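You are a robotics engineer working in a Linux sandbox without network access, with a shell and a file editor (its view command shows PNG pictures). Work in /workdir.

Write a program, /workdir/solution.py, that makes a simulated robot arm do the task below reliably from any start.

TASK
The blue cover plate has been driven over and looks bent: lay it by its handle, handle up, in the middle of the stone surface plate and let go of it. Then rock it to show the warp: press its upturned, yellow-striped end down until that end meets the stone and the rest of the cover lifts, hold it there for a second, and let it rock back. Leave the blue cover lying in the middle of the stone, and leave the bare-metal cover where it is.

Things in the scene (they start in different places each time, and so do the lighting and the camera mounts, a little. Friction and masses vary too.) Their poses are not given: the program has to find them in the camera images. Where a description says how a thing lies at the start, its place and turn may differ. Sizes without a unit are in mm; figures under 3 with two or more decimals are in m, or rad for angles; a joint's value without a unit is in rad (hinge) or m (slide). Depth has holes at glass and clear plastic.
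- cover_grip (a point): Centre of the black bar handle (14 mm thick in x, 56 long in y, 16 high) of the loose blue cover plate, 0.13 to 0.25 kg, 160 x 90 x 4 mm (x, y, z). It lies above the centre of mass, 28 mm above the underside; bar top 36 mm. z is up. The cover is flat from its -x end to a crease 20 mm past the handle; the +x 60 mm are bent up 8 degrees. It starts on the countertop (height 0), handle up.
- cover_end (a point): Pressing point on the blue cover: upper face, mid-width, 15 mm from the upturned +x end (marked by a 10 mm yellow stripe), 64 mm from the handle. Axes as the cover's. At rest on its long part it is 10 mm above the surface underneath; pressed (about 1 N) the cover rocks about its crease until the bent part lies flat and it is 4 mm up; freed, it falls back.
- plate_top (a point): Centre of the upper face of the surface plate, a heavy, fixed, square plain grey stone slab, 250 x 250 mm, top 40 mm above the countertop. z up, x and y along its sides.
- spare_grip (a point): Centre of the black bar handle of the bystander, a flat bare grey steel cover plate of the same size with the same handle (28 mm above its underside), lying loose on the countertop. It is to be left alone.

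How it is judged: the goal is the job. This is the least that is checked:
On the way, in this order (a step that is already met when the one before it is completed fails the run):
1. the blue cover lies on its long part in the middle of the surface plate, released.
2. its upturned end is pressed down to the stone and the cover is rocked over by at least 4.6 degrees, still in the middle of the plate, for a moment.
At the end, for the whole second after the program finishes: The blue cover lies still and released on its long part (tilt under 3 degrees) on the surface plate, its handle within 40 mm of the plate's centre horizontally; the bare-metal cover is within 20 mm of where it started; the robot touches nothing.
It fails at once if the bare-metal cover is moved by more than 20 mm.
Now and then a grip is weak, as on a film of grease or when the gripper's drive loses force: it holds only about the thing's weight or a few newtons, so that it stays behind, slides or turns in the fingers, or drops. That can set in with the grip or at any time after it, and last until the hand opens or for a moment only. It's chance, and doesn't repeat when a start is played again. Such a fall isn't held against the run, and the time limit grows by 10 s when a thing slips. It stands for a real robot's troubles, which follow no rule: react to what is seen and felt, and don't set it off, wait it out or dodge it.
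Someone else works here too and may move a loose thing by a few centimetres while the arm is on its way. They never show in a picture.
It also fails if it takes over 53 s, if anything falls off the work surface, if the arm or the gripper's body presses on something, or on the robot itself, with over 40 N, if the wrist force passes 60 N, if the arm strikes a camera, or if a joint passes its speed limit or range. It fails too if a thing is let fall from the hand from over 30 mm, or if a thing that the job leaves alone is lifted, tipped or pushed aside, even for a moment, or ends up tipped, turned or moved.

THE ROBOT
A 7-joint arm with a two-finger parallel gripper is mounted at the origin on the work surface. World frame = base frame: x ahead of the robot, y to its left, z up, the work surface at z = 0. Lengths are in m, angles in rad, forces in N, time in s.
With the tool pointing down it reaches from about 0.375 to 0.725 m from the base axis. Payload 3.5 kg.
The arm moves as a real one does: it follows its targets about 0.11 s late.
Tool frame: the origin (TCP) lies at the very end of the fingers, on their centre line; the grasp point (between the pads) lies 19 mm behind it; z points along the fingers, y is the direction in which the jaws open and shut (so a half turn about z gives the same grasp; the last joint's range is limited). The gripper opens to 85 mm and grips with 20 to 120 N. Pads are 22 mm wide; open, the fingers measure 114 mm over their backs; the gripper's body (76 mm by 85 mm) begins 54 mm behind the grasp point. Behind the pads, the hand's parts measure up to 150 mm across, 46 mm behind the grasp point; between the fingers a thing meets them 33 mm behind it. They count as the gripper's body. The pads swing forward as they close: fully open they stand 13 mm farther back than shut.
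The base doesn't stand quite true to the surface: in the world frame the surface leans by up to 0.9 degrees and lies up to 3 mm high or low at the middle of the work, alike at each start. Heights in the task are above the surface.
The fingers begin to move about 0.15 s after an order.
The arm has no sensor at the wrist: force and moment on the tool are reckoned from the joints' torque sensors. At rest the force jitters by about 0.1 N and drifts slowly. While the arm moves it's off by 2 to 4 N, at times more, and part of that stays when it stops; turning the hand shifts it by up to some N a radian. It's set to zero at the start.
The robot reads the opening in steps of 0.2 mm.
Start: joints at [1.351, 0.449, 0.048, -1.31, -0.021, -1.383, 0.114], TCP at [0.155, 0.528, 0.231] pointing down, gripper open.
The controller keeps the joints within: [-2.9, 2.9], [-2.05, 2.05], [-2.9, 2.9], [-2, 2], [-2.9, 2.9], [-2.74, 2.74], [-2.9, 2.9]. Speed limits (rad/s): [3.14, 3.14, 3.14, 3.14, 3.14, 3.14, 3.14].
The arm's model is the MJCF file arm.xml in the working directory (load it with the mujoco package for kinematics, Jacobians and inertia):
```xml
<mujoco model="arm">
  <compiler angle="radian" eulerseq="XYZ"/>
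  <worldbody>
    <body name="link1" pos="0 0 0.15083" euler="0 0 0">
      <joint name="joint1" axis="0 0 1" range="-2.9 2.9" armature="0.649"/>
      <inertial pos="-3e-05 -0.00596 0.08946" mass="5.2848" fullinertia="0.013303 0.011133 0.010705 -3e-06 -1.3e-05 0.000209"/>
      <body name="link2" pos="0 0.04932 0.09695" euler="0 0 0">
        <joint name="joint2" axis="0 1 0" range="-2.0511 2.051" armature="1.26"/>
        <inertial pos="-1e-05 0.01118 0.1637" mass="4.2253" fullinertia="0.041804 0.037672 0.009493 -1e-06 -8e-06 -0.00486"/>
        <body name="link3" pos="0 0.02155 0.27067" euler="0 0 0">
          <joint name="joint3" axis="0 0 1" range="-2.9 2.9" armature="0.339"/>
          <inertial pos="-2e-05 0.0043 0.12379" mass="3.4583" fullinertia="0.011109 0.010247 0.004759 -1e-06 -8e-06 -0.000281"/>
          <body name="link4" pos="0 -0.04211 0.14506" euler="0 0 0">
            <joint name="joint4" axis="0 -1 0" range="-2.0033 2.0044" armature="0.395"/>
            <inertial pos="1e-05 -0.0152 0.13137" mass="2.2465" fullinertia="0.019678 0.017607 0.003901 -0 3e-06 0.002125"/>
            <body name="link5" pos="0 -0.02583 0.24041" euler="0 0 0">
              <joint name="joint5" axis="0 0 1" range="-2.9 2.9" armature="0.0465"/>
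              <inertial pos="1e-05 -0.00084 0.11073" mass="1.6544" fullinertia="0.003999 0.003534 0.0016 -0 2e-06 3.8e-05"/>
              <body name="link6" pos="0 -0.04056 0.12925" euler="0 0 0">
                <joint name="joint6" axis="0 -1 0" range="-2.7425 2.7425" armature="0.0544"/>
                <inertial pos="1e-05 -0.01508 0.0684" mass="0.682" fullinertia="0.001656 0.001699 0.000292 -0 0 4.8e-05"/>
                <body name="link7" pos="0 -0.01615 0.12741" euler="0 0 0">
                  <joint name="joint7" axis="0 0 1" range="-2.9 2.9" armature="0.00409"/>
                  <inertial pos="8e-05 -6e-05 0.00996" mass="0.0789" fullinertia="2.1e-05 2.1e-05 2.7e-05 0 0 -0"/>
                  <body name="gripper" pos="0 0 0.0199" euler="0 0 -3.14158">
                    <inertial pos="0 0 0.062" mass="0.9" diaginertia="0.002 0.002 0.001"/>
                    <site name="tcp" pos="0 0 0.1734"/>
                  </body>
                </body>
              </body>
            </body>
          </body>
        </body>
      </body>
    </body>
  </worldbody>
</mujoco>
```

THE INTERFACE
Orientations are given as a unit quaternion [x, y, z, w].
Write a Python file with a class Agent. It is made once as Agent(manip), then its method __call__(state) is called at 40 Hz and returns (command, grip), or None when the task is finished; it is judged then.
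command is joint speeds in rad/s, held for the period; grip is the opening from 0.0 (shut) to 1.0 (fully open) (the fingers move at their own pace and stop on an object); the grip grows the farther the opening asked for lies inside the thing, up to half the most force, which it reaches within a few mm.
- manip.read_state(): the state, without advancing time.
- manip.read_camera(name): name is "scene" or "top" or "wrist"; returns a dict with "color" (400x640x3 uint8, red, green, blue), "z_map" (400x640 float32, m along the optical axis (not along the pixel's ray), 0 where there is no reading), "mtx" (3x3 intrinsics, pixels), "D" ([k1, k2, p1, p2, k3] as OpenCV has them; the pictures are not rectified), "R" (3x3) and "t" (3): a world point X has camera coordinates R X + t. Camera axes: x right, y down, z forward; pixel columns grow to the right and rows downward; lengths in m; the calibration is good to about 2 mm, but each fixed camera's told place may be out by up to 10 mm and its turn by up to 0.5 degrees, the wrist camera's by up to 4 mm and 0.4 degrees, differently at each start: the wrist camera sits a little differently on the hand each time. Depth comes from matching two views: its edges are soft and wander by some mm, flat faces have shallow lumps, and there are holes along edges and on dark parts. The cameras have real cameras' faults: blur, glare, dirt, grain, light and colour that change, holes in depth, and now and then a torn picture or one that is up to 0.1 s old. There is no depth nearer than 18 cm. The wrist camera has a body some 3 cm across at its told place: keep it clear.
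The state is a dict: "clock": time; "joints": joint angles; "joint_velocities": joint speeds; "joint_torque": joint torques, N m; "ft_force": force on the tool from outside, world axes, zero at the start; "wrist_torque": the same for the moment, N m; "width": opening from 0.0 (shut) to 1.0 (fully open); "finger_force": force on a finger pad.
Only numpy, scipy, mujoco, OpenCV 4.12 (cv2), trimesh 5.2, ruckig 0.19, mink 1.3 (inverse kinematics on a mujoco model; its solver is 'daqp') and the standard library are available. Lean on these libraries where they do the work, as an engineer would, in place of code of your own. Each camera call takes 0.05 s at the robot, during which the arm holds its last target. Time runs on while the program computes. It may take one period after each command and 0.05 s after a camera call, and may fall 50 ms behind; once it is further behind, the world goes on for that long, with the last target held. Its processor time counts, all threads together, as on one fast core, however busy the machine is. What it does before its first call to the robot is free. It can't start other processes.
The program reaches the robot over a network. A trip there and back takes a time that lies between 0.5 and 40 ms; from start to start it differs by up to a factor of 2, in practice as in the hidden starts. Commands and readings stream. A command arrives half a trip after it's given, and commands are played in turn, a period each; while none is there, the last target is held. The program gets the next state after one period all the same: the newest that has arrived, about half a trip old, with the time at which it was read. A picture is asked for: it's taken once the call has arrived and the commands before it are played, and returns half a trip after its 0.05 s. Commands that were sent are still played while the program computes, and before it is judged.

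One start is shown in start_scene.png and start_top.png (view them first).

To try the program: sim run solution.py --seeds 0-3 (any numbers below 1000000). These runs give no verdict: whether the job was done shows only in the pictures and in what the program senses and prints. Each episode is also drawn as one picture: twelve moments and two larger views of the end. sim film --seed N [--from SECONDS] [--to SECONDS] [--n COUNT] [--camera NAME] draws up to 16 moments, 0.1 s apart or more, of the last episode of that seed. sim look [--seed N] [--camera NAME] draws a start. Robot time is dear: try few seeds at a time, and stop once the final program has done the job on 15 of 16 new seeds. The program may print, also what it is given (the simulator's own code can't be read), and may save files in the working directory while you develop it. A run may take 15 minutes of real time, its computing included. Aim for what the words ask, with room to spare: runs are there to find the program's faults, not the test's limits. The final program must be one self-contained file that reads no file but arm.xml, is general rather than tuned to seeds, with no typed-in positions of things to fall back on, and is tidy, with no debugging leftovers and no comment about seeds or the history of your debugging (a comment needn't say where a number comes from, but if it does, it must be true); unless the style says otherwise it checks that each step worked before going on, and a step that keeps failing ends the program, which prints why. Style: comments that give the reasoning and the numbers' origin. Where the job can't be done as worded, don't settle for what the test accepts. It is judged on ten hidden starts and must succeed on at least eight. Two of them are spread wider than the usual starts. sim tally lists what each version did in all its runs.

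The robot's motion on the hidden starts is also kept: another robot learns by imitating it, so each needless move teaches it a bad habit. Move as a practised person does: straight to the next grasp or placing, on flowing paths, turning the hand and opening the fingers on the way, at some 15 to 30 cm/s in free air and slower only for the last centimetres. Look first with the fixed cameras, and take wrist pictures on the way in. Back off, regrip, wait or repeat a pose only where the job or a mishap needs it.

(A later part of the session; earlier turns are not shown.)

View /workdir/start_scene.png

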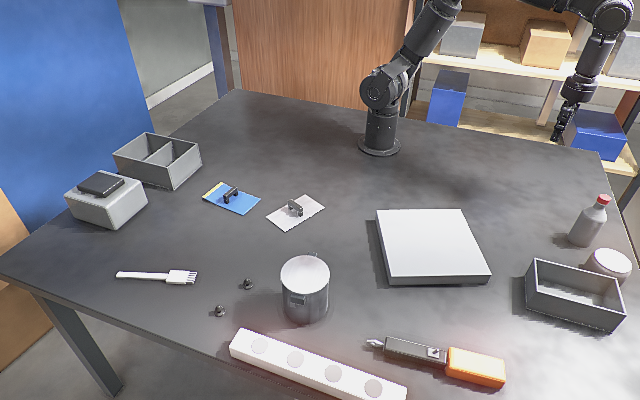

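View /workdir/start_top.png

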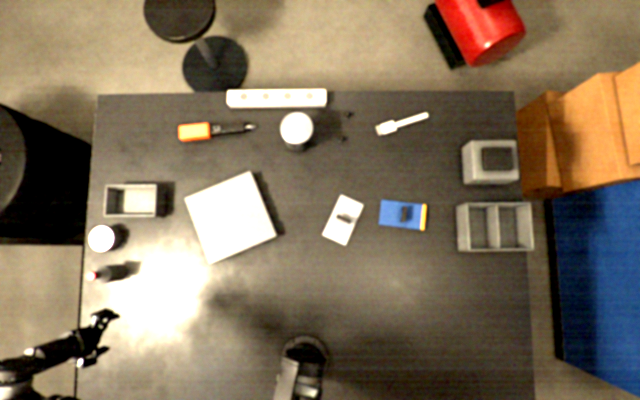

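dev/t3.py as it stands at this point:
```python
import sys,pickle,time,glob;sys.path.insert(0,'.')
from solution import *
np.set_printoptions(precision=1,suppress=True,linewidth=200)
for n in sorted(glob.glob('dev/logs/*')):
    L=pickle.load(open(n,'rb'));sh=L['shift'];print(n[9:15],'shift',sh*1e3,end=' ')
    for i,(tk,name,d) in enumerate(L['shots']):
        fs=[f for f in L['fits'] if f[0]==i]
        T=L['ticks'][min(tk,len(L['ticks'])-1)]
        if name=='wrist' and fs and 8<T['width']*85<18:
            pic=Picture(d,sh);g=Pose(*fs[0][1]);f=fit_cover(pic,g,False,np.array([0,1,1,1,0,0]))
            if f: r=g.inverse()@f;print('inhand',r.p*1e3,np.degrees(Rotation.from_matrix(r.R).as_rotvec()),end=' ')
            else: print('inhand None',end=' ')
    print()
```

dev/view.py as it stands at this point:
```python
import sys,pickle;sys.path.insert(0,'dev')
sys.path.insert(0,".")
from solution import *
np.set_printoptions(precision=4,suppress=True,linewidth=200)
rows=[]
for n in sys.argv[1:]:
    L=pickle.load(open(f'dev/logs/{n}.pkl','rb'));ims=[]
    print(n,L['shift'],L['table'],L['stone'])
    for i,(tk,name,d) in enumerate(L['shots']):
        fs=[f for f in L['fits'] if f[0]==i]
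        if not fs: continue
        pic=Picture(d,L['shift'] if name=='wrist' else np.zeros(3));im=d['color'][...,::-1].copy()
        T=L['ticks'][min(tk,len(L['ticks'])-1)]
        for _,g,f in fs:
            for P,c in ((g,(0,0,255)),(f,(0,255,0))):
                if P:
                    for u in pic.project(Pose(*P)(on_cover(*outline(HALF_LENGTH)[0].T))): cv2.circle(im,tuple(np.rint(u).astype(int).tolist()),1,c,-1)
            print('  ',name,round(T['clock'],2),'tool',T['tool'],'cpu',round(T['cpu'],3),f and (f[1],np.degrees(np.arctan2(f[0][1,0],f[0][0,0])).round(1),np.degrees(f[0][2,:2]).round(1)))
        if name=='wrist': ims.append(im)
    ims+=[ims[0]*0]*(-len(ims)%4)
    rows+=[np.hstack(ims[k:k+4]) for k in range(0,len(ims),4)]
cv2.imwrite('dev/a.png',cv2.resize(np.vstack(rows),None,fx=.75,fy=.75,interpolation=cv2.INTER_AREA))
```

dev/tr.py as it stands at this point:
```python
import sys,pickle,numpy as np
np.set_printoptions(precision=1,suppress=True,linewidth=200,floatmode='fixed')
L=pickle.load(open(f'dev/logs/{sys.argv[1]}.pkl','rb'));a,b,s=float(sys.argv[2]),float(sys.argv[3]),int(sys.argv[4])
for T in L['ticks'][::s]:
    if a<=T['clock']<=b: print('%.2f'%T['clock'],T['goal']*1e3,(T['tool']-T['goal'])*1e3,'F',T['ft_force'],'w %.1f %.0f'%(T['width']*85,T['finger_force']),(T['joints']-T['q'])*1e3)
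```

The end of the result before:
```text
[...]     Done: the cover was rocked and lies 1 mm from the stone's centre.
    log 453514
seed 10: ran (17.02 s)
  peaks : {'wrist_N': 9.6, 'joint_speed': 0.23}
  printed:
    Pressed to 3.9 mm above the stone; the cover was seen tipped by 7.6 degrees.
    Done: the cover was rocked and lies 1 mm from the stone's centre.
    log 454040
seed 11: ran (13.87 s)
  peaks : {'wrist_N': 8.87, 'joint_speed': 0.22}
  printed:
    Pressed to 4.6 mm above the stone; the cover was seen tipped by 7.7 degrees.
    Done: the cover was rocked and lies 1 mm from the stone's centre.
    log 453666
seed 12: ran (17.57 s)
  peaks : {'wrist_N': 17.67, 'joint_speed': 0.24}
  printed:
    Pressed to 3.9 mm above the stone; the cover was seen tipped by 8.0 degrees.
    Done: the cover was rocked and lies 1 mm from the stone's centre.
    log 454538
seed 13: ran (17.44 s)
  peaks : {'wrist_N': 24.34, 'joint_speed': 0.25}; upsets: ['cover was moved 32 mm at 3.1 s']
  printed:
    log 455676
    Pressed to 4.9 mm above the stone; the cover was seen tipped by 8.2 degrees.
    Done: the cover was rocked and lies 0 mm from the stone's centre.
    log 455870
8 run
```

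```bash
cd /workdir; python dev/t3.py; python dev/view.py 445256 453514 455870 451700| sed 's/np.float64//g;s/array//g'; python dev/tr.py 453514 5 10 4 | cut -c1-80;echo;  python dev/tr.py 455870 3 17 5 | cut -c1-80; ls -t pics | head -8
```

View /workdir/dev/a.png

```text
445256 shift [-3.   1.1 -0.3] inhand None 
445264 shift [0.5 2.3 1.6] inhand [ 0.   0.3 -1.4] [-0.5 -0.  -0. ] 
445302 shift [ 1.2  1.8 -1.2] inhand None 
445306 shift [-0.  -0.2 -2. ] inhand [-0.  -0.1 -0.4] [-0.6  0.  -0. ] 
446551 shift [ 0.9 -3.9  0.3] inhand [ 0.  -0.   0.4] [ 0.1 -0.   0. ] 
446615 shift [-0.2 -2.1  2.3] inhand [ 0.   0.2 -0.5] [-0.1 -0.   0. ] 
451664 shift [ 1.2  0.5 -3.2] inhand [ 0.  -0.2  0. ] [-1.7  0.  -0. ] 
451700 shift [-1.6  0.5 -0.5] inhand [ 0.   0.3 -0.4] [ 0.9 -0.  -0. ] 
452120 shift [-1.3 -0.1 -1.1] inhand None 
453514 shift [ 1.5 -0.3 -1.5] inhand [ 0.   0.2 -0.4] [-0.4 -0.   0. ] 
453666 shift [0.9 2.  2.1] inhand [ 0.  -0.1  0.5] [-0.1  0.  -0. ] 
454040 shift [-2.6  1.3  2.1] inhand None 
454538 shift [-0.4 -1.2 -3. ] inhand None 
455676 shift [ 2.  -0.  -2.3] inhand None 
455870 shift [ 2.  -0.  -2.3] inhand None 
445256 [-0.003   0.0011 -0.0003] [-0.0023  0.0155  0.0029] [0.6195 0.1779 0.0442]
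   top 0.0 tool [0.1517 0.5286 0.2296] cpu 0.094 (([ 0.5531, -0.2737, -0.0108]), (-108.9), ([-0.1,  0. ]))
   scene 0.0 tool [0.1517 0.5286 0.2296] cpu 0.094 (([ 0.5623, -0.2894, -0.0139]), (-108.8), ([-0.5, -1.3]))
   wrist 3.28 tool [ 0.505  -0.1738  0.1125] cpu 0.017 (([ 0.5587, -0.2894, -0.0035]), (-108.5), ([-0.4, -0.2]))
   wrist 3.91 tool [ 0.5523 -0.2864  0.0691] cpu 0.018 (([ 0.5586, -0.2895, -0.0029]), (-108.4), ([-0.4, -0.7]))
   wrist 7.61 tool [0.612  0.1609 0.0912] cpu 0.017 (([0.6117, 0.1613, 0.0761]), (-107.8), ([-3.1, -0.4]))
   wrist 10.28 tool [0.6036 0.1288 0.106 ] cpu 0.016 (([0.6194, 0.1784, 0.0415]), (-108.2), ([-0.6, -0.4]))
   wrist 12.64 tool [0.5995 0.1176 0.045 ] cpu 0.016 (([0.6188, 0.1794, 0.0436]), (-108.2), ([-8.5, -0.2]))
   wrist 14.39 tool [0.5998 0.1179 0.1056] cpu 0.018 (([0.6192, 0.1783, 0.0417]), (-107.9), ([-0.5, -0.3]))
453514 [ 0.0015 -0.0003 -0.0015] [ 0.0002  0.0121 -0.0001] [0.4914 0.2862 0.0435]
   top 0.0 tool [0.1517 0.5286 0.2296] cpu 0.117 (([ 0.5211, -0.0766,  0.0013]), (128.9), ([ 0.6, -1.7]))
   scene 0.0 tool [0.1517 0.5286 0.2296] cpu 0.117 (([ 0.5088, -0.0674, -0.0025]), (128.5), ([0.4, 1. ]))
   wrist 2.53 tool [0.4545 0.0339 0.1278] cpu 0.035 None
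   wrist 2.53 tool [0.4545 0.0339 0.1278] cpu 0.035 None
   wrist 3.28 tool [ 0.5108 -0.0658  0.0708] cpu 0.012 None
   wrist 3.88 tool [ 0.5156 -0.072   0.1027] cpu 0.035 None
   wrist 3.88 tool [ 0.5156 -0.072   0.1027] cpu 0.035 (([ 0.4897, -0.0836, -0.0009]), (128.1), ([ 0.5, -0.3]))
   wrist 4.51 tool [ 0.4904 -0.0838  0.0676] cpu 0.021 (([ 0.4892, -0.0835, -0.0008]), (128.2), ([ 0.4, -0.5]))
   wrist 6.78 tool [ 0.489  -0.0841  0.1464] cpu 0.024 (([ 0.485 , -0.083 , -0.0008]), (128.1), ([ 0.5, -0.5]))
   wrist 7.48 tool [ 0.4877 -0.083   0.1087] cpu 0.022 (([ 0.4852, -0.0835, -0.001 ]), (128.1), ([ 0.5, -0.6]))
   wrist 11.02 tool [0.4897 0.2703 0.0894] cpu 0.02 (([0.4892, 0.2701, 0.0757]), (128.2), ([ 0.6, -1.1]))
   wrist 13.44 tool [0.4609 0.3268 0.1085] cpu 0.025 (([0.4906, 0.2874, 0.0427]), (128.2), ([ 0.5, -0.5]))
   wrist 15.87 tool [0.4509 0.3378 0.0473] cpu 0.022 (([0.4909, 0.2866, 0.0453]), (127.9), ([-6.9, -0.2]))
   wrist 17.62 tool [0.4509 0.3378 0.1069] cpu 0.025 (([0.4907, 0.2874, 0.0428]), (129.5), ([ 0.4, -0.7]))
455870 [ 0.002  -0.     -0.0023] [ 0.0041  0.0093 -0.003 ] [0.6108 0.2995 0.0423]
   top 0.0 tool [0.1517 0.5286 0.2296] cpu 0.105 (([ 0.6166, -0.3195, -0.0006]), (-161.5), ([-0.7,  1.8]))
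   scene 0.0 tool [0.1517 0.5286 0.2296] cpu 0.105 (([ 0.6005, -0.3246, -0.0084]), (-161.7), ([-0.2, -0.3]))
   wrist 3.48 tool [ 0.5502 -0.213   0.1185] cpu 0.034 None
   wrist 3.48 tool [ 0.5502 -0.213   0.1185] cpu 0.034 (([ 0.5893, -0.3524, -0.0033]), (-161.7), ([0.1, 0.1]))
   wrist 4.18 tool [ 0.5854 -0.349   0.0693] cpu 0.032 (([ 0.5898, -0.3527, -0.0038]), (-161.4), ([ 0.1, -0.3]))
   wrist 8.56 tool [0.6094 0.2811 0.0893] cpu 0.02 None
   wrist 12.01 tool [0.5623 0.2839 0.1077] cpu 0.022 (([0.611 , 0.2994, 0.0422]), (-161.2), ([-0.1,  0.1]))
   wrist 14.36 tool [0.5503 0.279  0.0466] cpu 0.026 (([0.6117, 0.3005, 0.0441]), (-161.6), ([-8.5, -1.5]))
   wrist 16.08 tool [0.5506 0.2791 0.1064] cpu 0.031 (([0.6106, 0.2994, 0.0421]), (-161.2), ([-0.2,  0. ]))
451700 [-0.0016  0.0005 -0.0005] [ 0.0003  0.0063 -0.0001] [0.5394 0.3046 0.0419]
   top 0.0 tool [0.1517 0.5286 0.2296] cpu 0.122 (([ 0.4485, -0.0209,  0.0046]), (82.4), ([-1.2,  0.1]))
   scene 0.0 tool [0.1517 0.5286 0.2296] cpu 0.122 (([ 0.4589, -0.017 , -0.0039]), (82.1), ([0.6, 0.3]))
   wrist 2.25 tool [0.4018 0.0936 0.131 ] cpu 0.023 (([ 0.4563, -0.0011,  0.    ]), (82.6), ([0.5, 0.3]))
   wrist 3.02 tool [0.4522 0.0028 0.0709] cpu 0.024 (([ 0.4566, -0.001 , -0.    ]), (82.5), ([0.4, 0.3]))
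   wrist 6.16 tool [0.5277 0.2876 0.0879] cpu 0.017 (([0.5276, 0.2877, 0.0747]), (82.6), ([0.6, 0.9]))
   wrist 8.51 tool [0.5461 0.353  0.1104] cpu 0.025 (([0.5397, 0.3057, 0.043 ]), (82.5), ([0.5, 0.3]))
   wrist 10.91 tool [0.5481 0.3694 0.0477] cpu 0.022 (([0.5396, 0.3048, 0.0474]), (82.1), ([-5.4,  0.6]))
   wrist 12.66 tool [0.5493 0.367  0.1075] cpu 0.027 (([0.5396, 0.3052, 0.043 ]), (83.0), ([0.4, 0.2]))
5.06 [489.3 -83.9  22.8] [-0.0  0.2 12.0] F [-1.5 -0.8 -1.3] w 46.0 0 [  1.5 -19
5.16 [489.3 -83.8  14.4] [ 0.0  0.2 10.4] F [-1.5 -1.5 -1.3] w 46.0 0 [  1.2 -16
5.26 [489.2 -83.7  12.2] [-0.2  0.1  3.9] F [-1.2 -0.7 -1.1] w 46.0 0 [  0.9  -6
5.36 [489.2 -83.7  12.2] [-0.3  0.2  0.5] F [-0.6 -1.5 -0.9] w 46.0 0 [ 0.8 -0.5
5.46 [489.2 -83.7  12.2] [0.0 0.1 0.1] F [-0.3 -1.8 -0.7] w 46.0 0 [ 0.9  0.0 -0
5.56 [489.2 -83.7  12.2] [0.1 0.2 0.1] F [-0.5 -1.8 -1.0] w 32.8 0 [ 0.9  0.1 -0
5.66 [489.2 -83.7  12.2] [ 0.0  0.2 -0.0] F [-0.6 -1.7 -0.7] w 17.9 0 [ 0.8  0.3
5.76 [489.2 -83.7  12.8] [ 0.4 -0.0 -0.4] F [-0.3 -0.5 11.6] w 12.7 63 [ 0.9  1.
5.86 [489.2 -83.7  18.8] [ 0.4 -0.0 -6.4] F [-0.6 -1.5  5.1] w 12.7 62 [ 0.8 11.
5.96 [489.2 -83.7  32.8] [ -0.8   0.3 -17.5] F [-1.6 -0.4 -5.2] w 12.7 61 [  0.4
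6.06 [489.2 -83.7  52.2] [ -2.9   0.5 -24.4] F [-1.3 -1.2 -3.1] w 13.6 14 [  0.4
6.16 [489.3 -83.6  71.2] [ -1.9   0.2 -24.6] F [-0.4 -1.7 -2.2] w 5.1 0 [  0.3  
6.26 [489.4 -83.5  87.8] [ -1.3  -0.0 -22.0] F [-0.9 -1.1 -1.3] w 0.0 0 [ -1.2  
6.36 [489.4 -83.4 107.0] [ -1.2  -0.6 -24.1] F [-0.9 -0.7 -2.2] w 5.9 0 [ -2.6  
6.46 [489.5 -83.4 126.7] [ -1.4  -0.9 -25.1] F [-0.1 -1.2 -1.9] w 20.7 0 [ -3.3 
6.56 [489.5 -83.3 141.3] [ -1.2  -1.0 -20.3] F [-0.8 -0.5 -2.1] w 35.6 0 [ -3.4 
6.66 [489.5 -83.3 148.0] [ -0.8  -1.1 -11.2] F [-0.0 -1.4 -0.4] w 45.8 0 [ -3.6 
6.76 [489.6 -83.3 148.7] [-0.7 -0.9 -3.4] F [-0.8 -1.1 -1.6] w 46.0 0 [-2.5  3.4
6.91 [489.5 -83.3 147.4] [-0.5 -0.3  0.5] F [-1.2 -1.7 -1.4] w 46.0 0 [-0.5 -0.5
7.01 [489.1 -83.3 140.3] [-0.0 -0.1  7.6] F [-1.8 -1.7 -1.3] w 46.0 0 [  0.6  -7
7.11 [488.6 -83.4 131.3] [ 2.0 -0.1 12.7] F [-0.1 -1.9 -0.4] w 46.0 0 [  1.5 -13
7.21 [488.2 -83.4 122.3] [ 1.7  0.2 12.5] F [-1.0 -1.3 -1.0] w 46.0 0 [  2.5 -13
7.31 [487.7 -83.5 113.3] [ 1.3  0.8 11.8] F [-1.0 -1.2 -0.1] w 46.0 0 [  3.2 -13
7.41 [487.2 -83.5 104.3] [ 1.0  0.7 11.4] F [-1.2 -0.5 -0.7] w 46.0 0 [  3.1 -13
7.57 [486.8 -83.6  95.1] [0.1 0.4 6.9] F [-0.7 -0.9 -1.2] w 46.0 0 [  1.7  -8.5 
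7.67 [486.6 -83.6  85.1] [ 0.2  0.2 11.4] F [-0.6 -1.1 -0.3] w 46.0 0 [  1.4 -15
7.77 [486.4 -83.6  75.1] [ 0.2  0.1 12.1] F [-0.7 -1.1 -0.2] w 46.0 0 [  1.2 -16
7.87 [486.3 -83.6  65.1] [ 0.1  0.2 12.0] F [-1.5 -1.4 -1.2] w 46.0 0 [  1.1 -17
7.97 [486.1 -83.6  55.1] [ 0.1  0.2 12.0] F [-0.5 -1.6 -0.7] w 46.0 0 [  1.1 -17
8.07 [485.9 -83.6  45.1] [ 0.2  0.1 12.0] F [-0.7 -1.9 -0.3] w 46.0 0 [  1.1 -18
8.17 [485.8 -83.6  35.1] [ 0.2  0.1 12.0] F [-1.7 -0.4  0.2] w 46.0 0 [  1.1 -18
8.27 [485.6 -83.6  25.1] [ 0.2  0.2 12.0] F [-1.2 -1.6 -0.7] w 46.0 0 [  1.1 -19
8.37 [485.4 -83.6  15.9] [ 0.2  0.1 11.3] F [-1.5 -1.2 -0.4] w 46.0 0 [  1.1 -18
8.47 [485.2 -83.6  12.1] [0.1 0.2 5.7] F [-0.5 -1.7 -1.6] w 46.0 0 [  1.0  -9.5 
8.57 [485.2 -83.6  12.0] [-0.2  0.2  0.9] F [-1.5 -0.6 -1.7] w 46.0 0 [ 0.5 -1.4
8.67 [485.2 -83.6  12.0] [0.0 0.1 0.2] F [-1.4 -0.3 -0.7] w 46.0 0 [ 0.4 -0.2  0
8.77 [485.2 -83.6  12.0] [0.2 0.1 0.2] F [-1.2 -0.1 -0.6] w 36.5 0 [ 0.3 -0.2  0
8.87 [485.2 -83.6  12.0] [0.2 0.2 0.2] F [-1.2 -0.2 -0.7] w 21.6 0 [ 0.3 -0.2  0
8.97 [485.2 -83.6  12.2] [0.4 0.1 0.1] F [-1.2 -1.1 13.2] w 12.7 63 [ 0.3 -0.2  
9.07 [485.2 -83.6  16.3] [ 0.5  0.1 -4.0] F [-1.4 -1.2 10.7] w 12.7 63 [ 0.1  7.
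9.17 [485.2 -83.6  28.3] [ -0.2   0.3 -14.8] F [ 0.1 -0.2 -3.7] w 12.7 61 [-0.1 
9.27 [485.2 -83.6  47.0] [ -3.4   0.6 -23.6] F [-2.0 -1.1 -4.8] w 12.7 61 [ -0.4
9.37 [485.2 -83.6  66.6] [ -1.9   0.6 -25.6] F [-0.8 -0.8 -4.2] w 12.7 61 [ -0.5
9.47 [485.7 -81.7  81.1] [ -1.2  -1.3 -20.8] F [-0.2 -1.5 -2.8] w 12.7 61 [ -4.3
9.57 [486.3 -73.4  87.7] [ -1.2  -8.8 -11.7] F [-1.1 -1.6 -2.0] w 12.7 61 [-19.2
9.67 [486.9 -58.2  88.4] [ -1.7 -20.3  -3.6] F [-1.2 -3.1 -2.2] w 12.7 61 [-38.5
9.77 [487.5 -35.8  88.4] [ -1.3 -26.9  -0.7] F [-1.6 -1.0 -2.8] w 12.7 61 [-53.6
9.87 [488.1  -8.4  88.4] [  0.2 -33.2   0.1] F [-0.0 -3.1 -2.8] w 12.7 61 [-66.0
9.97 [488.6  19.9  88.4] [  0.4 -34.8   0.1] F [-0.9 -1.1 -4.0] w 12.7 61 [-69.3

3.03 [ 508.6 -133.1  129.8] [-15.5  30.3   5.7] F [2.8 1.8 0.4] w 46.0 0 [ 63.8 
3.16 [ 524.4 -163.9  125.1] [-15.7  30.3   5.7] F [3.1 1.7 0.8] w 46.0 0 [ 59.5 
3.28 [ 540.4 -194.7  120.3] [-15.9  30.4   5.8] F [3.3 1.8 1.1] w 46.0 0 [ 55.3 
3.41 [ 556.5 -225.4  115.6] [-16.0  30.6   5.8] F [ 4.2  2.5 -0.3] w 46.0 0 [ 51
3.58 [ 572.3 -255.8  110.2] [-13.2  19.8   4.7] F [ 3.6 -0.1 -1.0] w 46.0 0 [ 30
3.71 [ 581.7 -283.7   99.8] [-9.6 29.1 11.0] F [4.4 3.9 0.6] w 46.0 0 [ 43.0 -58
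3.83 [ 584.0 -311.3   88.6] [-2.4 28.3 12.0] F [ 3.2  1.3 -0.3] w 46.0 0 [ 43.6 
3.96 [ 585.8 -335.5   77.3] [-1.5 24.6 12.1] F [4.2 1.6 1.1] w 46.0 0 [ 37.1 -45
4.08 [ 587.6 -349.4   66.3] [-2.7 13.0 11.8] F [3.8 0.5 0.8] w 46.0 0 [ 18.6 -35
4.26 [ 589.1 -353.0   61.8] [-2.5  0.7  2.7] F [5.0 0.4 1.2] w 46.0 0 [ 1.0 -8.0
4.38 [ 589.2 -353.0   60.6] [-0.5  0.2  2.0] F [4.5 0.8 0.9] w 46.0 0 [ 1.1 -2.7
4.51 [ 589.3 -352.9   50.9] [ 0.6  1.6 10.0] F [3.7 1.4 1.6] w 46.0 0 [  3.5  -9
4.63 [ 589.4 -352.9   38.4] [ 2.1  2.3 13.3] F [3.3 1.3 0.1] w 46.0 0 [  4.9 -12
4.76 [ 589.5 -352.9   25.9] [ 0.9  1.3 12.6] F [3.6 0.5 0.3] w 46.0 0 [  3.0 -12
4.88 [ 589.6 -352.9   13.9] [ 0.3  0.7 11.8] F [4.5 1.3 0.8] w 46.0 0 [  1.8 -12
5.01 [ 589.7 -352.8    9.2] [-0.1  0.5  4.8] F [3.9 0.9 0.3] w 46.0 0 [ 1.2 -5.1
5.13 [ 589.7 -352.8    9.2] [-0.1  0.3  0.3] F [4.1 0.8 0.8] w 46.0 0 [ 0.9  0.0
5.26 [ 589.7 -352.8    9.2] [0.1 0.1 0.1] F [3.6 1.0 1.0] w 43.6 0 [ 0.8  0.3 -1
5.38 [ 589.7 -352.8    9.2] [ 0.0  0.2 -0.1] F [3.8 1.1 1.2] w 25.3 0 [ 0.8  0.5
5.51 [ 589.7 -352.8    9.4] [-0.1  0.2 -0.2] F [4.2 1.3 4.7] w 12.7 63 [ 0.9  0.
5.63 [ 589.7 -352.8   15.8] [-0.1  0.2 -6.6] F [4.3 1.5 7.6] w 12.7 63 [ 1.0  8.
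5.76 [ 589.7 -352.8   34.4] [ -1.5   1.3 -21.6] F [ 4.8  1.7 -3.6] w 12.7 62 [  
5.88 [ 589.7 -352.8   59.1] [ -1.9   1.3 -26.3] F [ 3.9  1.6 -1.8] w 12.7 62 [  
6.01 [ 589.8 -350.9   79.0] [ -0.6  -1.5 -21.1] F [ 4.7  1.0 -1.3] w 12.7 62 [ -
6.13 [ 590.2 -339.6   86.7] [ -0.9 -12.2  -9.4] F [ 4.7  1.4 -1.2] w 12.7 62 [-1
6.26 [ 590.9 -317.4   87.1] [ -1.8 -24.8  -0.5] F [ 2.9  0.2 -0.6] w 12.7 62 [-3
6.38 [ 592.0 -285.2   87.1] [ -1.4 -32.4  -0.1] F [ 4.1 -0.1 -1.2] w 12.7 62 [-4
6.51 [ 593.2 -250.2   87.1] [ -1.0 -35.0   0.1] F [ 4.4  0.3 -2.6] w 12.7 62 [-5
6.63 [ 594.5 -215.3   87.1] [ -0.4 -34.0   0.3] F [ 3.8  0.6 -2.1] w 12.7 62 [-5
6.76 [ 595.7 -180.3   87.1] [  0.6 -31.6   0.3] F [ 3.4  2.0 -1.4] w 12.7 62 [-5
6.88 [ 596.9 -145.3   87.1] [  0.3 -32.0   0.4] F [ 3.2  0.4 -1.3] w 12.7 62 [-5
7.01 [ 598.1 -110.2   87.1] [  0.1 -32.0   0.4] F [ 5.0  0.2 -1.4] w 12.7 62 [-5
7.13 [599.2 -75.2  87.1] [ -0.1 -32.3   0.5] F [ 4.6  0.4 -1.6] w 12.7 62 [-53.7
7.26 [600.4 -40.2  87.1] [ -0.4 -33.0   0.6] F [ 3.6  0.1 -0.5] w 12.7 62 [-53.7
7.38 [601.5  -5.1  87.1] [ -0.4 -33.0   0.6] F [ 4.5  0.1 -1.2] w 12.7 62 [-53.4
7.51 [602.6  29.9  87.1] [ -0.5 -32.9   0.5] F [ 4.5  0.4 -0.8] w 12.7 62 [-52.8
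7.63 [603.7  64.9  87.1] [ -1.8 -33.1   1.1] F [ 4.3  1.0 -1.4] w 12.7 62 [-51.9
7.76 [604.8 100.0  87.1] [ -2.4 -33.3   2.1] F [ 4.1  0.4 -1.2] w 12.7 62 [-50.7
7.88 [605.8 135.0  87.1] [ -2.4 -33.3   2.2] F [ 4.5  0.7 -1.1] w 12.7 62 [-49.2
8.01 [606.8 170.0  87.1] [ -2.5 -33.4   2.2] F [ 4.6  0.7 -2.3] w 12.7 62 [-47.6
8.13 [607.9 205.0  87.1] [ -2.5 -33.5   2.2] F [ 4.8  0.3 -1.8] w 12.7 62 [-45.8
8.26 [608.9 239.9  87.1] [ -2.5 -33.4   2.3] F [ 4.5  1.5 -1.6] w 12.7 62 [-43.7
8.38 [609.8 270.2  87.1] [ -2.4 -29.0   2.3] F [ 4.5  0.7 -1.4] w 12.7 62 [-36.5
8.51 [610.4 289.9  87.1] [ -1.1 -18.0   2.1] F [ 5.9  2.1 -2.2] w 12.7 62 [-23.0
8.68 [610.6 298.7  85.8] [-1.1 -4.7  3.1] F [ 4.1 -0.1 -1.5] w 12.7 62 [ -6.6 -1
8.81 [610.6 299.6  78.6] [-0.7  0.0  7.7] F [ 4.0  0.9 -1.1] w 12.7 62 [ -1.8 -1
8.93 [610.7 299.6  75.2] [-0.3  0.4  4.9] F [ 4.6  1.2 -1.5] w 12.7 62 [ -0.8  -
9.06 [610.7 299.6  73.7] [0.3 0.2 2.6] F [ 4.9  1.5 -1.6] w 12.7 62 [-1.0 -2.3  
9.18 [610.7 299.6  72.2] [0.2 0.1 2.1] F [ 4.3  1.1 -1.4] w 12.7 62 [-0.8 -2.0  
9.31 [610.7 299.6  70.7] [0.1 0.1 1.9] F [ 3.6  0.6 -1.7] w 12.7 62 [-0.6 -1.9  
9.43 [610.7 299.6  69.2] [-0.0  0.2  1.7] F [ 3.9  0.6 -2.4] w 12.7 62 [-0.3 -1.
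9.56 [610.7 299.6  67.7] [-0.1  0.2  1.6] F [ 4.0  0.5 -1.5] w 12.7 62 [-0.2 -1.
9.68 [610.7 299.6  66.2] [-0.1  0.2  1.6] F [ 4.6  0.7 -0.6] w 12.7 62 [-0.1 -1.
9.81 [610.7 299.6  64.7] [-0.1  0.2  1.6] F [ 4.5  0.6 -0.9] w 12.7 62 [-0.0 -1.
9.93 [610.7 299.6  63.2] [-0.1  0.2  1.6] F [ 5.1  1.0 -0.5] w 12.7 62 [ 0.1 -1.
10.06 [610.7 299.6  61.7] [-0.1  0.2  1.6] F [ 4.2  1.2 -0.9] w 12.7 62 [ 0.1 -1
10.18 [610.7 299.6  60.2] [-0.1  0.2  1.6] F [ 3.9  1.2 -1.4] w 12.7 62 [ 0.1 -1
10.31 [610.7 299.6  58.7] [-0.1  0.2  1.5] F [ 4.0  1.5 -1.6] w 12.7 62 [ 0.2 -1
10.43 [610.7 299.6  57.2] [-0.1  0.2  1.6] F [ 3.4  1.2 -1.1] w 12.7 62 [ 0.2 -1
10.56 [610.7 299.6  55.7] [-0.1  0.2  1.5] F [ 4.0  0.7 -0.9] w 12.7 62 [ 0.2 -1
10.68 [610.7 299.6  54.2] [-0.1  0.2  1.5] F [ 4.3  0.6 -1.3] w 12.7 62 [ 0.2 -1
10.81 [610.7 299.6  54.3] [-0.1  0.1  1.0] F [4.1 1.3 3.1] w 12.7 63 [ 0.4 -1.0 
10.93 [610.7 299.6  54.3] [-0.1  0.1  1.0] F [4.2 1.4 4.4] w 12.7 63 [ 0.4 -1.0 
11.06 [610.7 299.6  54.3] [-0.1  0.1  0.7] F [4.6 1.3 0.5] w 15.1 0 [ 0.4 -0.7  
11.18 [610.7 299.6  56.9] [-0.5 -0.0 -2.9] F [ 3.8  1.1 -0.0] w 33.4 0 [ 0.3  2.
11.31 [610.7 299.6  70.5] [ -1.1  -0.3 -16.1] F [ 4.3  1.9 -1.7] w 46.0 0 [  0.5
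11.43 [610.7 299.6  91.1] [ -1.7  -0.7 -22.8] F [ 3.9  0.6 -1.2] w 46.0 0 [  1.0
11.56 [607.4 296.9 104.7] [  2.8   2.7 -15.2] F [ 4.0  0.5 -0.0] w 46.0 0 [ 1.2 
11.68 [594.0 292.2 107.0] [13.6  5.6 -2.9] F [4.9 0.7 1.1] w 32.8 0 [ -5.9  37.3
11.81 [573.5 287.5 106.8] [21.2  3.1  0.4] F [4.7 0.7 0.6] w 14.1 0 [-16.7  48.8
11.93 [556.6 282.8 106.8] [18.5  2.6  0.7] F [5.3 1.4 0.0] w 0.2 0 [-14.8  40.8 
12.11 [550.2 278.8 106.2] [3.8 3.1 1.8] F [ 4.2  0.8 -0.3] w 0.0 0 [  0.3  11.3 
12.23 [549.9 278.5  98.0] [0.5 0.8 8.3] F [4.0 1.7 1.1] w 0.0 0 [  1.8  -4.9  -1
12.36 [550.0 278.6  85.5] [ 0.3  0.5 14.3] F [4.2 1.9 1.7] w 0.0 0 [  2.7 -14.9 
12.48 [550.1 278.6  73.0] [-0.1  0.3 13.8] F [3.9 1.4 0.6] w 0.0 0 [  2.4 -15.3 
12.61 [550.3 278.7  60.8] [-0.2  0.2 12.6] F [ 5.0 -0.1  0.1] w 0.0 0 [  1.9 -14
12.73 [550.4 278.8  55.1] [-0.4  0.1  6.1] F [ 4.1  1.7 -0.2] w 0.0 0 [  1.5  -7
12.86 [550.4 278.8  53.6] [-0.3  0.0  1.9] F [3.8 0.4 2.0] w 0.0 0 [ 1.2 -1.9 -1
12.98 [550.4 278.8  52.1] [0.0 0.1 1.7] F [3.6 1.1 2.6] w 0.0 0 [ 1.0 -1.8 -1.3 
13.11 [550.4 278.8  50.6] [-0.1  0.1  1.8] F [2.8 0.5 3.0] w 0.0 0 [ 1.0 -1.9 -1
13.23 [550.4 278.8  49.1] [-0.1  0.2  1.7] F [ 2.9 -0.1  2.7] w 0.0 0 [ 0.9 -1.8
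13.36 [550.4 278.8  47.6] [-0.1  0.2  1.6] F [ 3.7 -0.2  2.1] w 0.0 0 [ 0.8 -1.8
13.48 [550.4 278.8  46.1] [-0.1  0.2  1.6] F [3.3 0.4 2.4] w 0.0 0 [ 0.8 -1.7 -0
13.61 [550.4 278.8  45.7] [-0.1  0.2  1.0] F [ 0.3 -0.3 10.9] w 0.0 5 [ 0.9 -1.0
13.73 [550.4 278.8  45.7] [-0.1  0.2  1.0] F [-1.4 -0.7 14.3] w 0.0 6 [ 1.1 -0.9
13.86 [550.4 278.8  45.7] [-0.1  0.2  1.0] F [-2.4 -1.1 15.3] w 0.0 7 [ 1.1 -0.8
13.98 [550.4 278.8  45.7] [-0.1  0.2  0.9] F [-2.8 -1.2 17.1] w 0.0 8 [ 1.1 -0.8
14.11 [550.4 278.8  45.7] [-0.1  0.2  0.9] F [-3.3 -1.4 18.3] w 0.0 8 [ 1.1 -0.7
14.23 [550.4 278.8  45.7] [-0.1  0.2  0.9] F [-3.8 -1.5 19.3] w 0.0 9 [ 1.2 -0.7
14.36 [550.4 278.8  45.7] [-0.1  0.2  0.9] F [-4.1 -1.8 20.2] w 0.0 9 [ 1.2 -0.6
14.53 [550.4 278.8  45.7] [-0.1  0.2  0.9] F [-4.5 -1.9 20.9] w 0.0 10 [ 1.2 -0.
14.66 [550.4 278.8  45.7] [-0.1  0.2  0.9] F [-4.9 -1.9 21.5] w 0.0 10 [ 1.2 -0.
14.78 [550.4 278.8  45.7] [-0.1  0.2  0.9] F [-4.9 -2.1 22.2] w 0.0 10 [ 1.2 -0.
14.91 [550.4 278.8  45.7] [-0.1  0.2  0.9] F [-5.4 -2.0 22.8] w 0.0 11 [ 1.2 -0.
15.03 [550.4 278.8  45.9] [-0.0  0.2  0.7] F [-5.7 -2.2 23.4] w 0.0 11 [ 1.2 -0.
15.16 [550.4 278.8  48.7] [-0.1  0.2 -2.1] F [-3.9 -1.1 21.4] w 0.0 10 [ 1.2  3.
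15.28 [550.4 278.8  51.8] [-0.2  0.2 -5.0] F [4.2 1.2 3.6] w 0.0 1 [ 0.8  6.5 -0
15.41 [550.4 278.8  54.9] [-0.3  0.0 -6.3] F [4.9 1.6 1.3] w -0.0 0 [ 0.5  7.5 -
15.53 [550.4 278.8  58.6] [-0.1  0.0 -5.4] F [4.2 1.4 0.2] w -0.0 0 [ 0.4  6.4 -
15.66 [550.4 278.8  70.5] [ -0.5  -0.1 -12.3] F [ 4.0  1.0 -0.9] w 0.0 0 [  0.5 
15.78 [550.4 278.8  90.3] [ -0.5  -0.0 -19.1] F [ 5.2  1.0 -1.0] w 0.0 0 [  0.7 
15.91 [550.4 278.8 104.4] [  0.1   0.2 -13.5] F [3.2 1.9 0.3] w 0.0 0 [  0.7  13
16.03 [550.4 278.8 107.2] [ 0.3  0.3 -2.9] F [5.0 0.6 0.4] w 0.0 0 [ 0.5  2.6 -0
film_27_13.png
film_27_12.png
film_27_11.png
film_27_10.png
film_27_9.png
film_27_8.png
film_27_7.png
film_27_6.png
```

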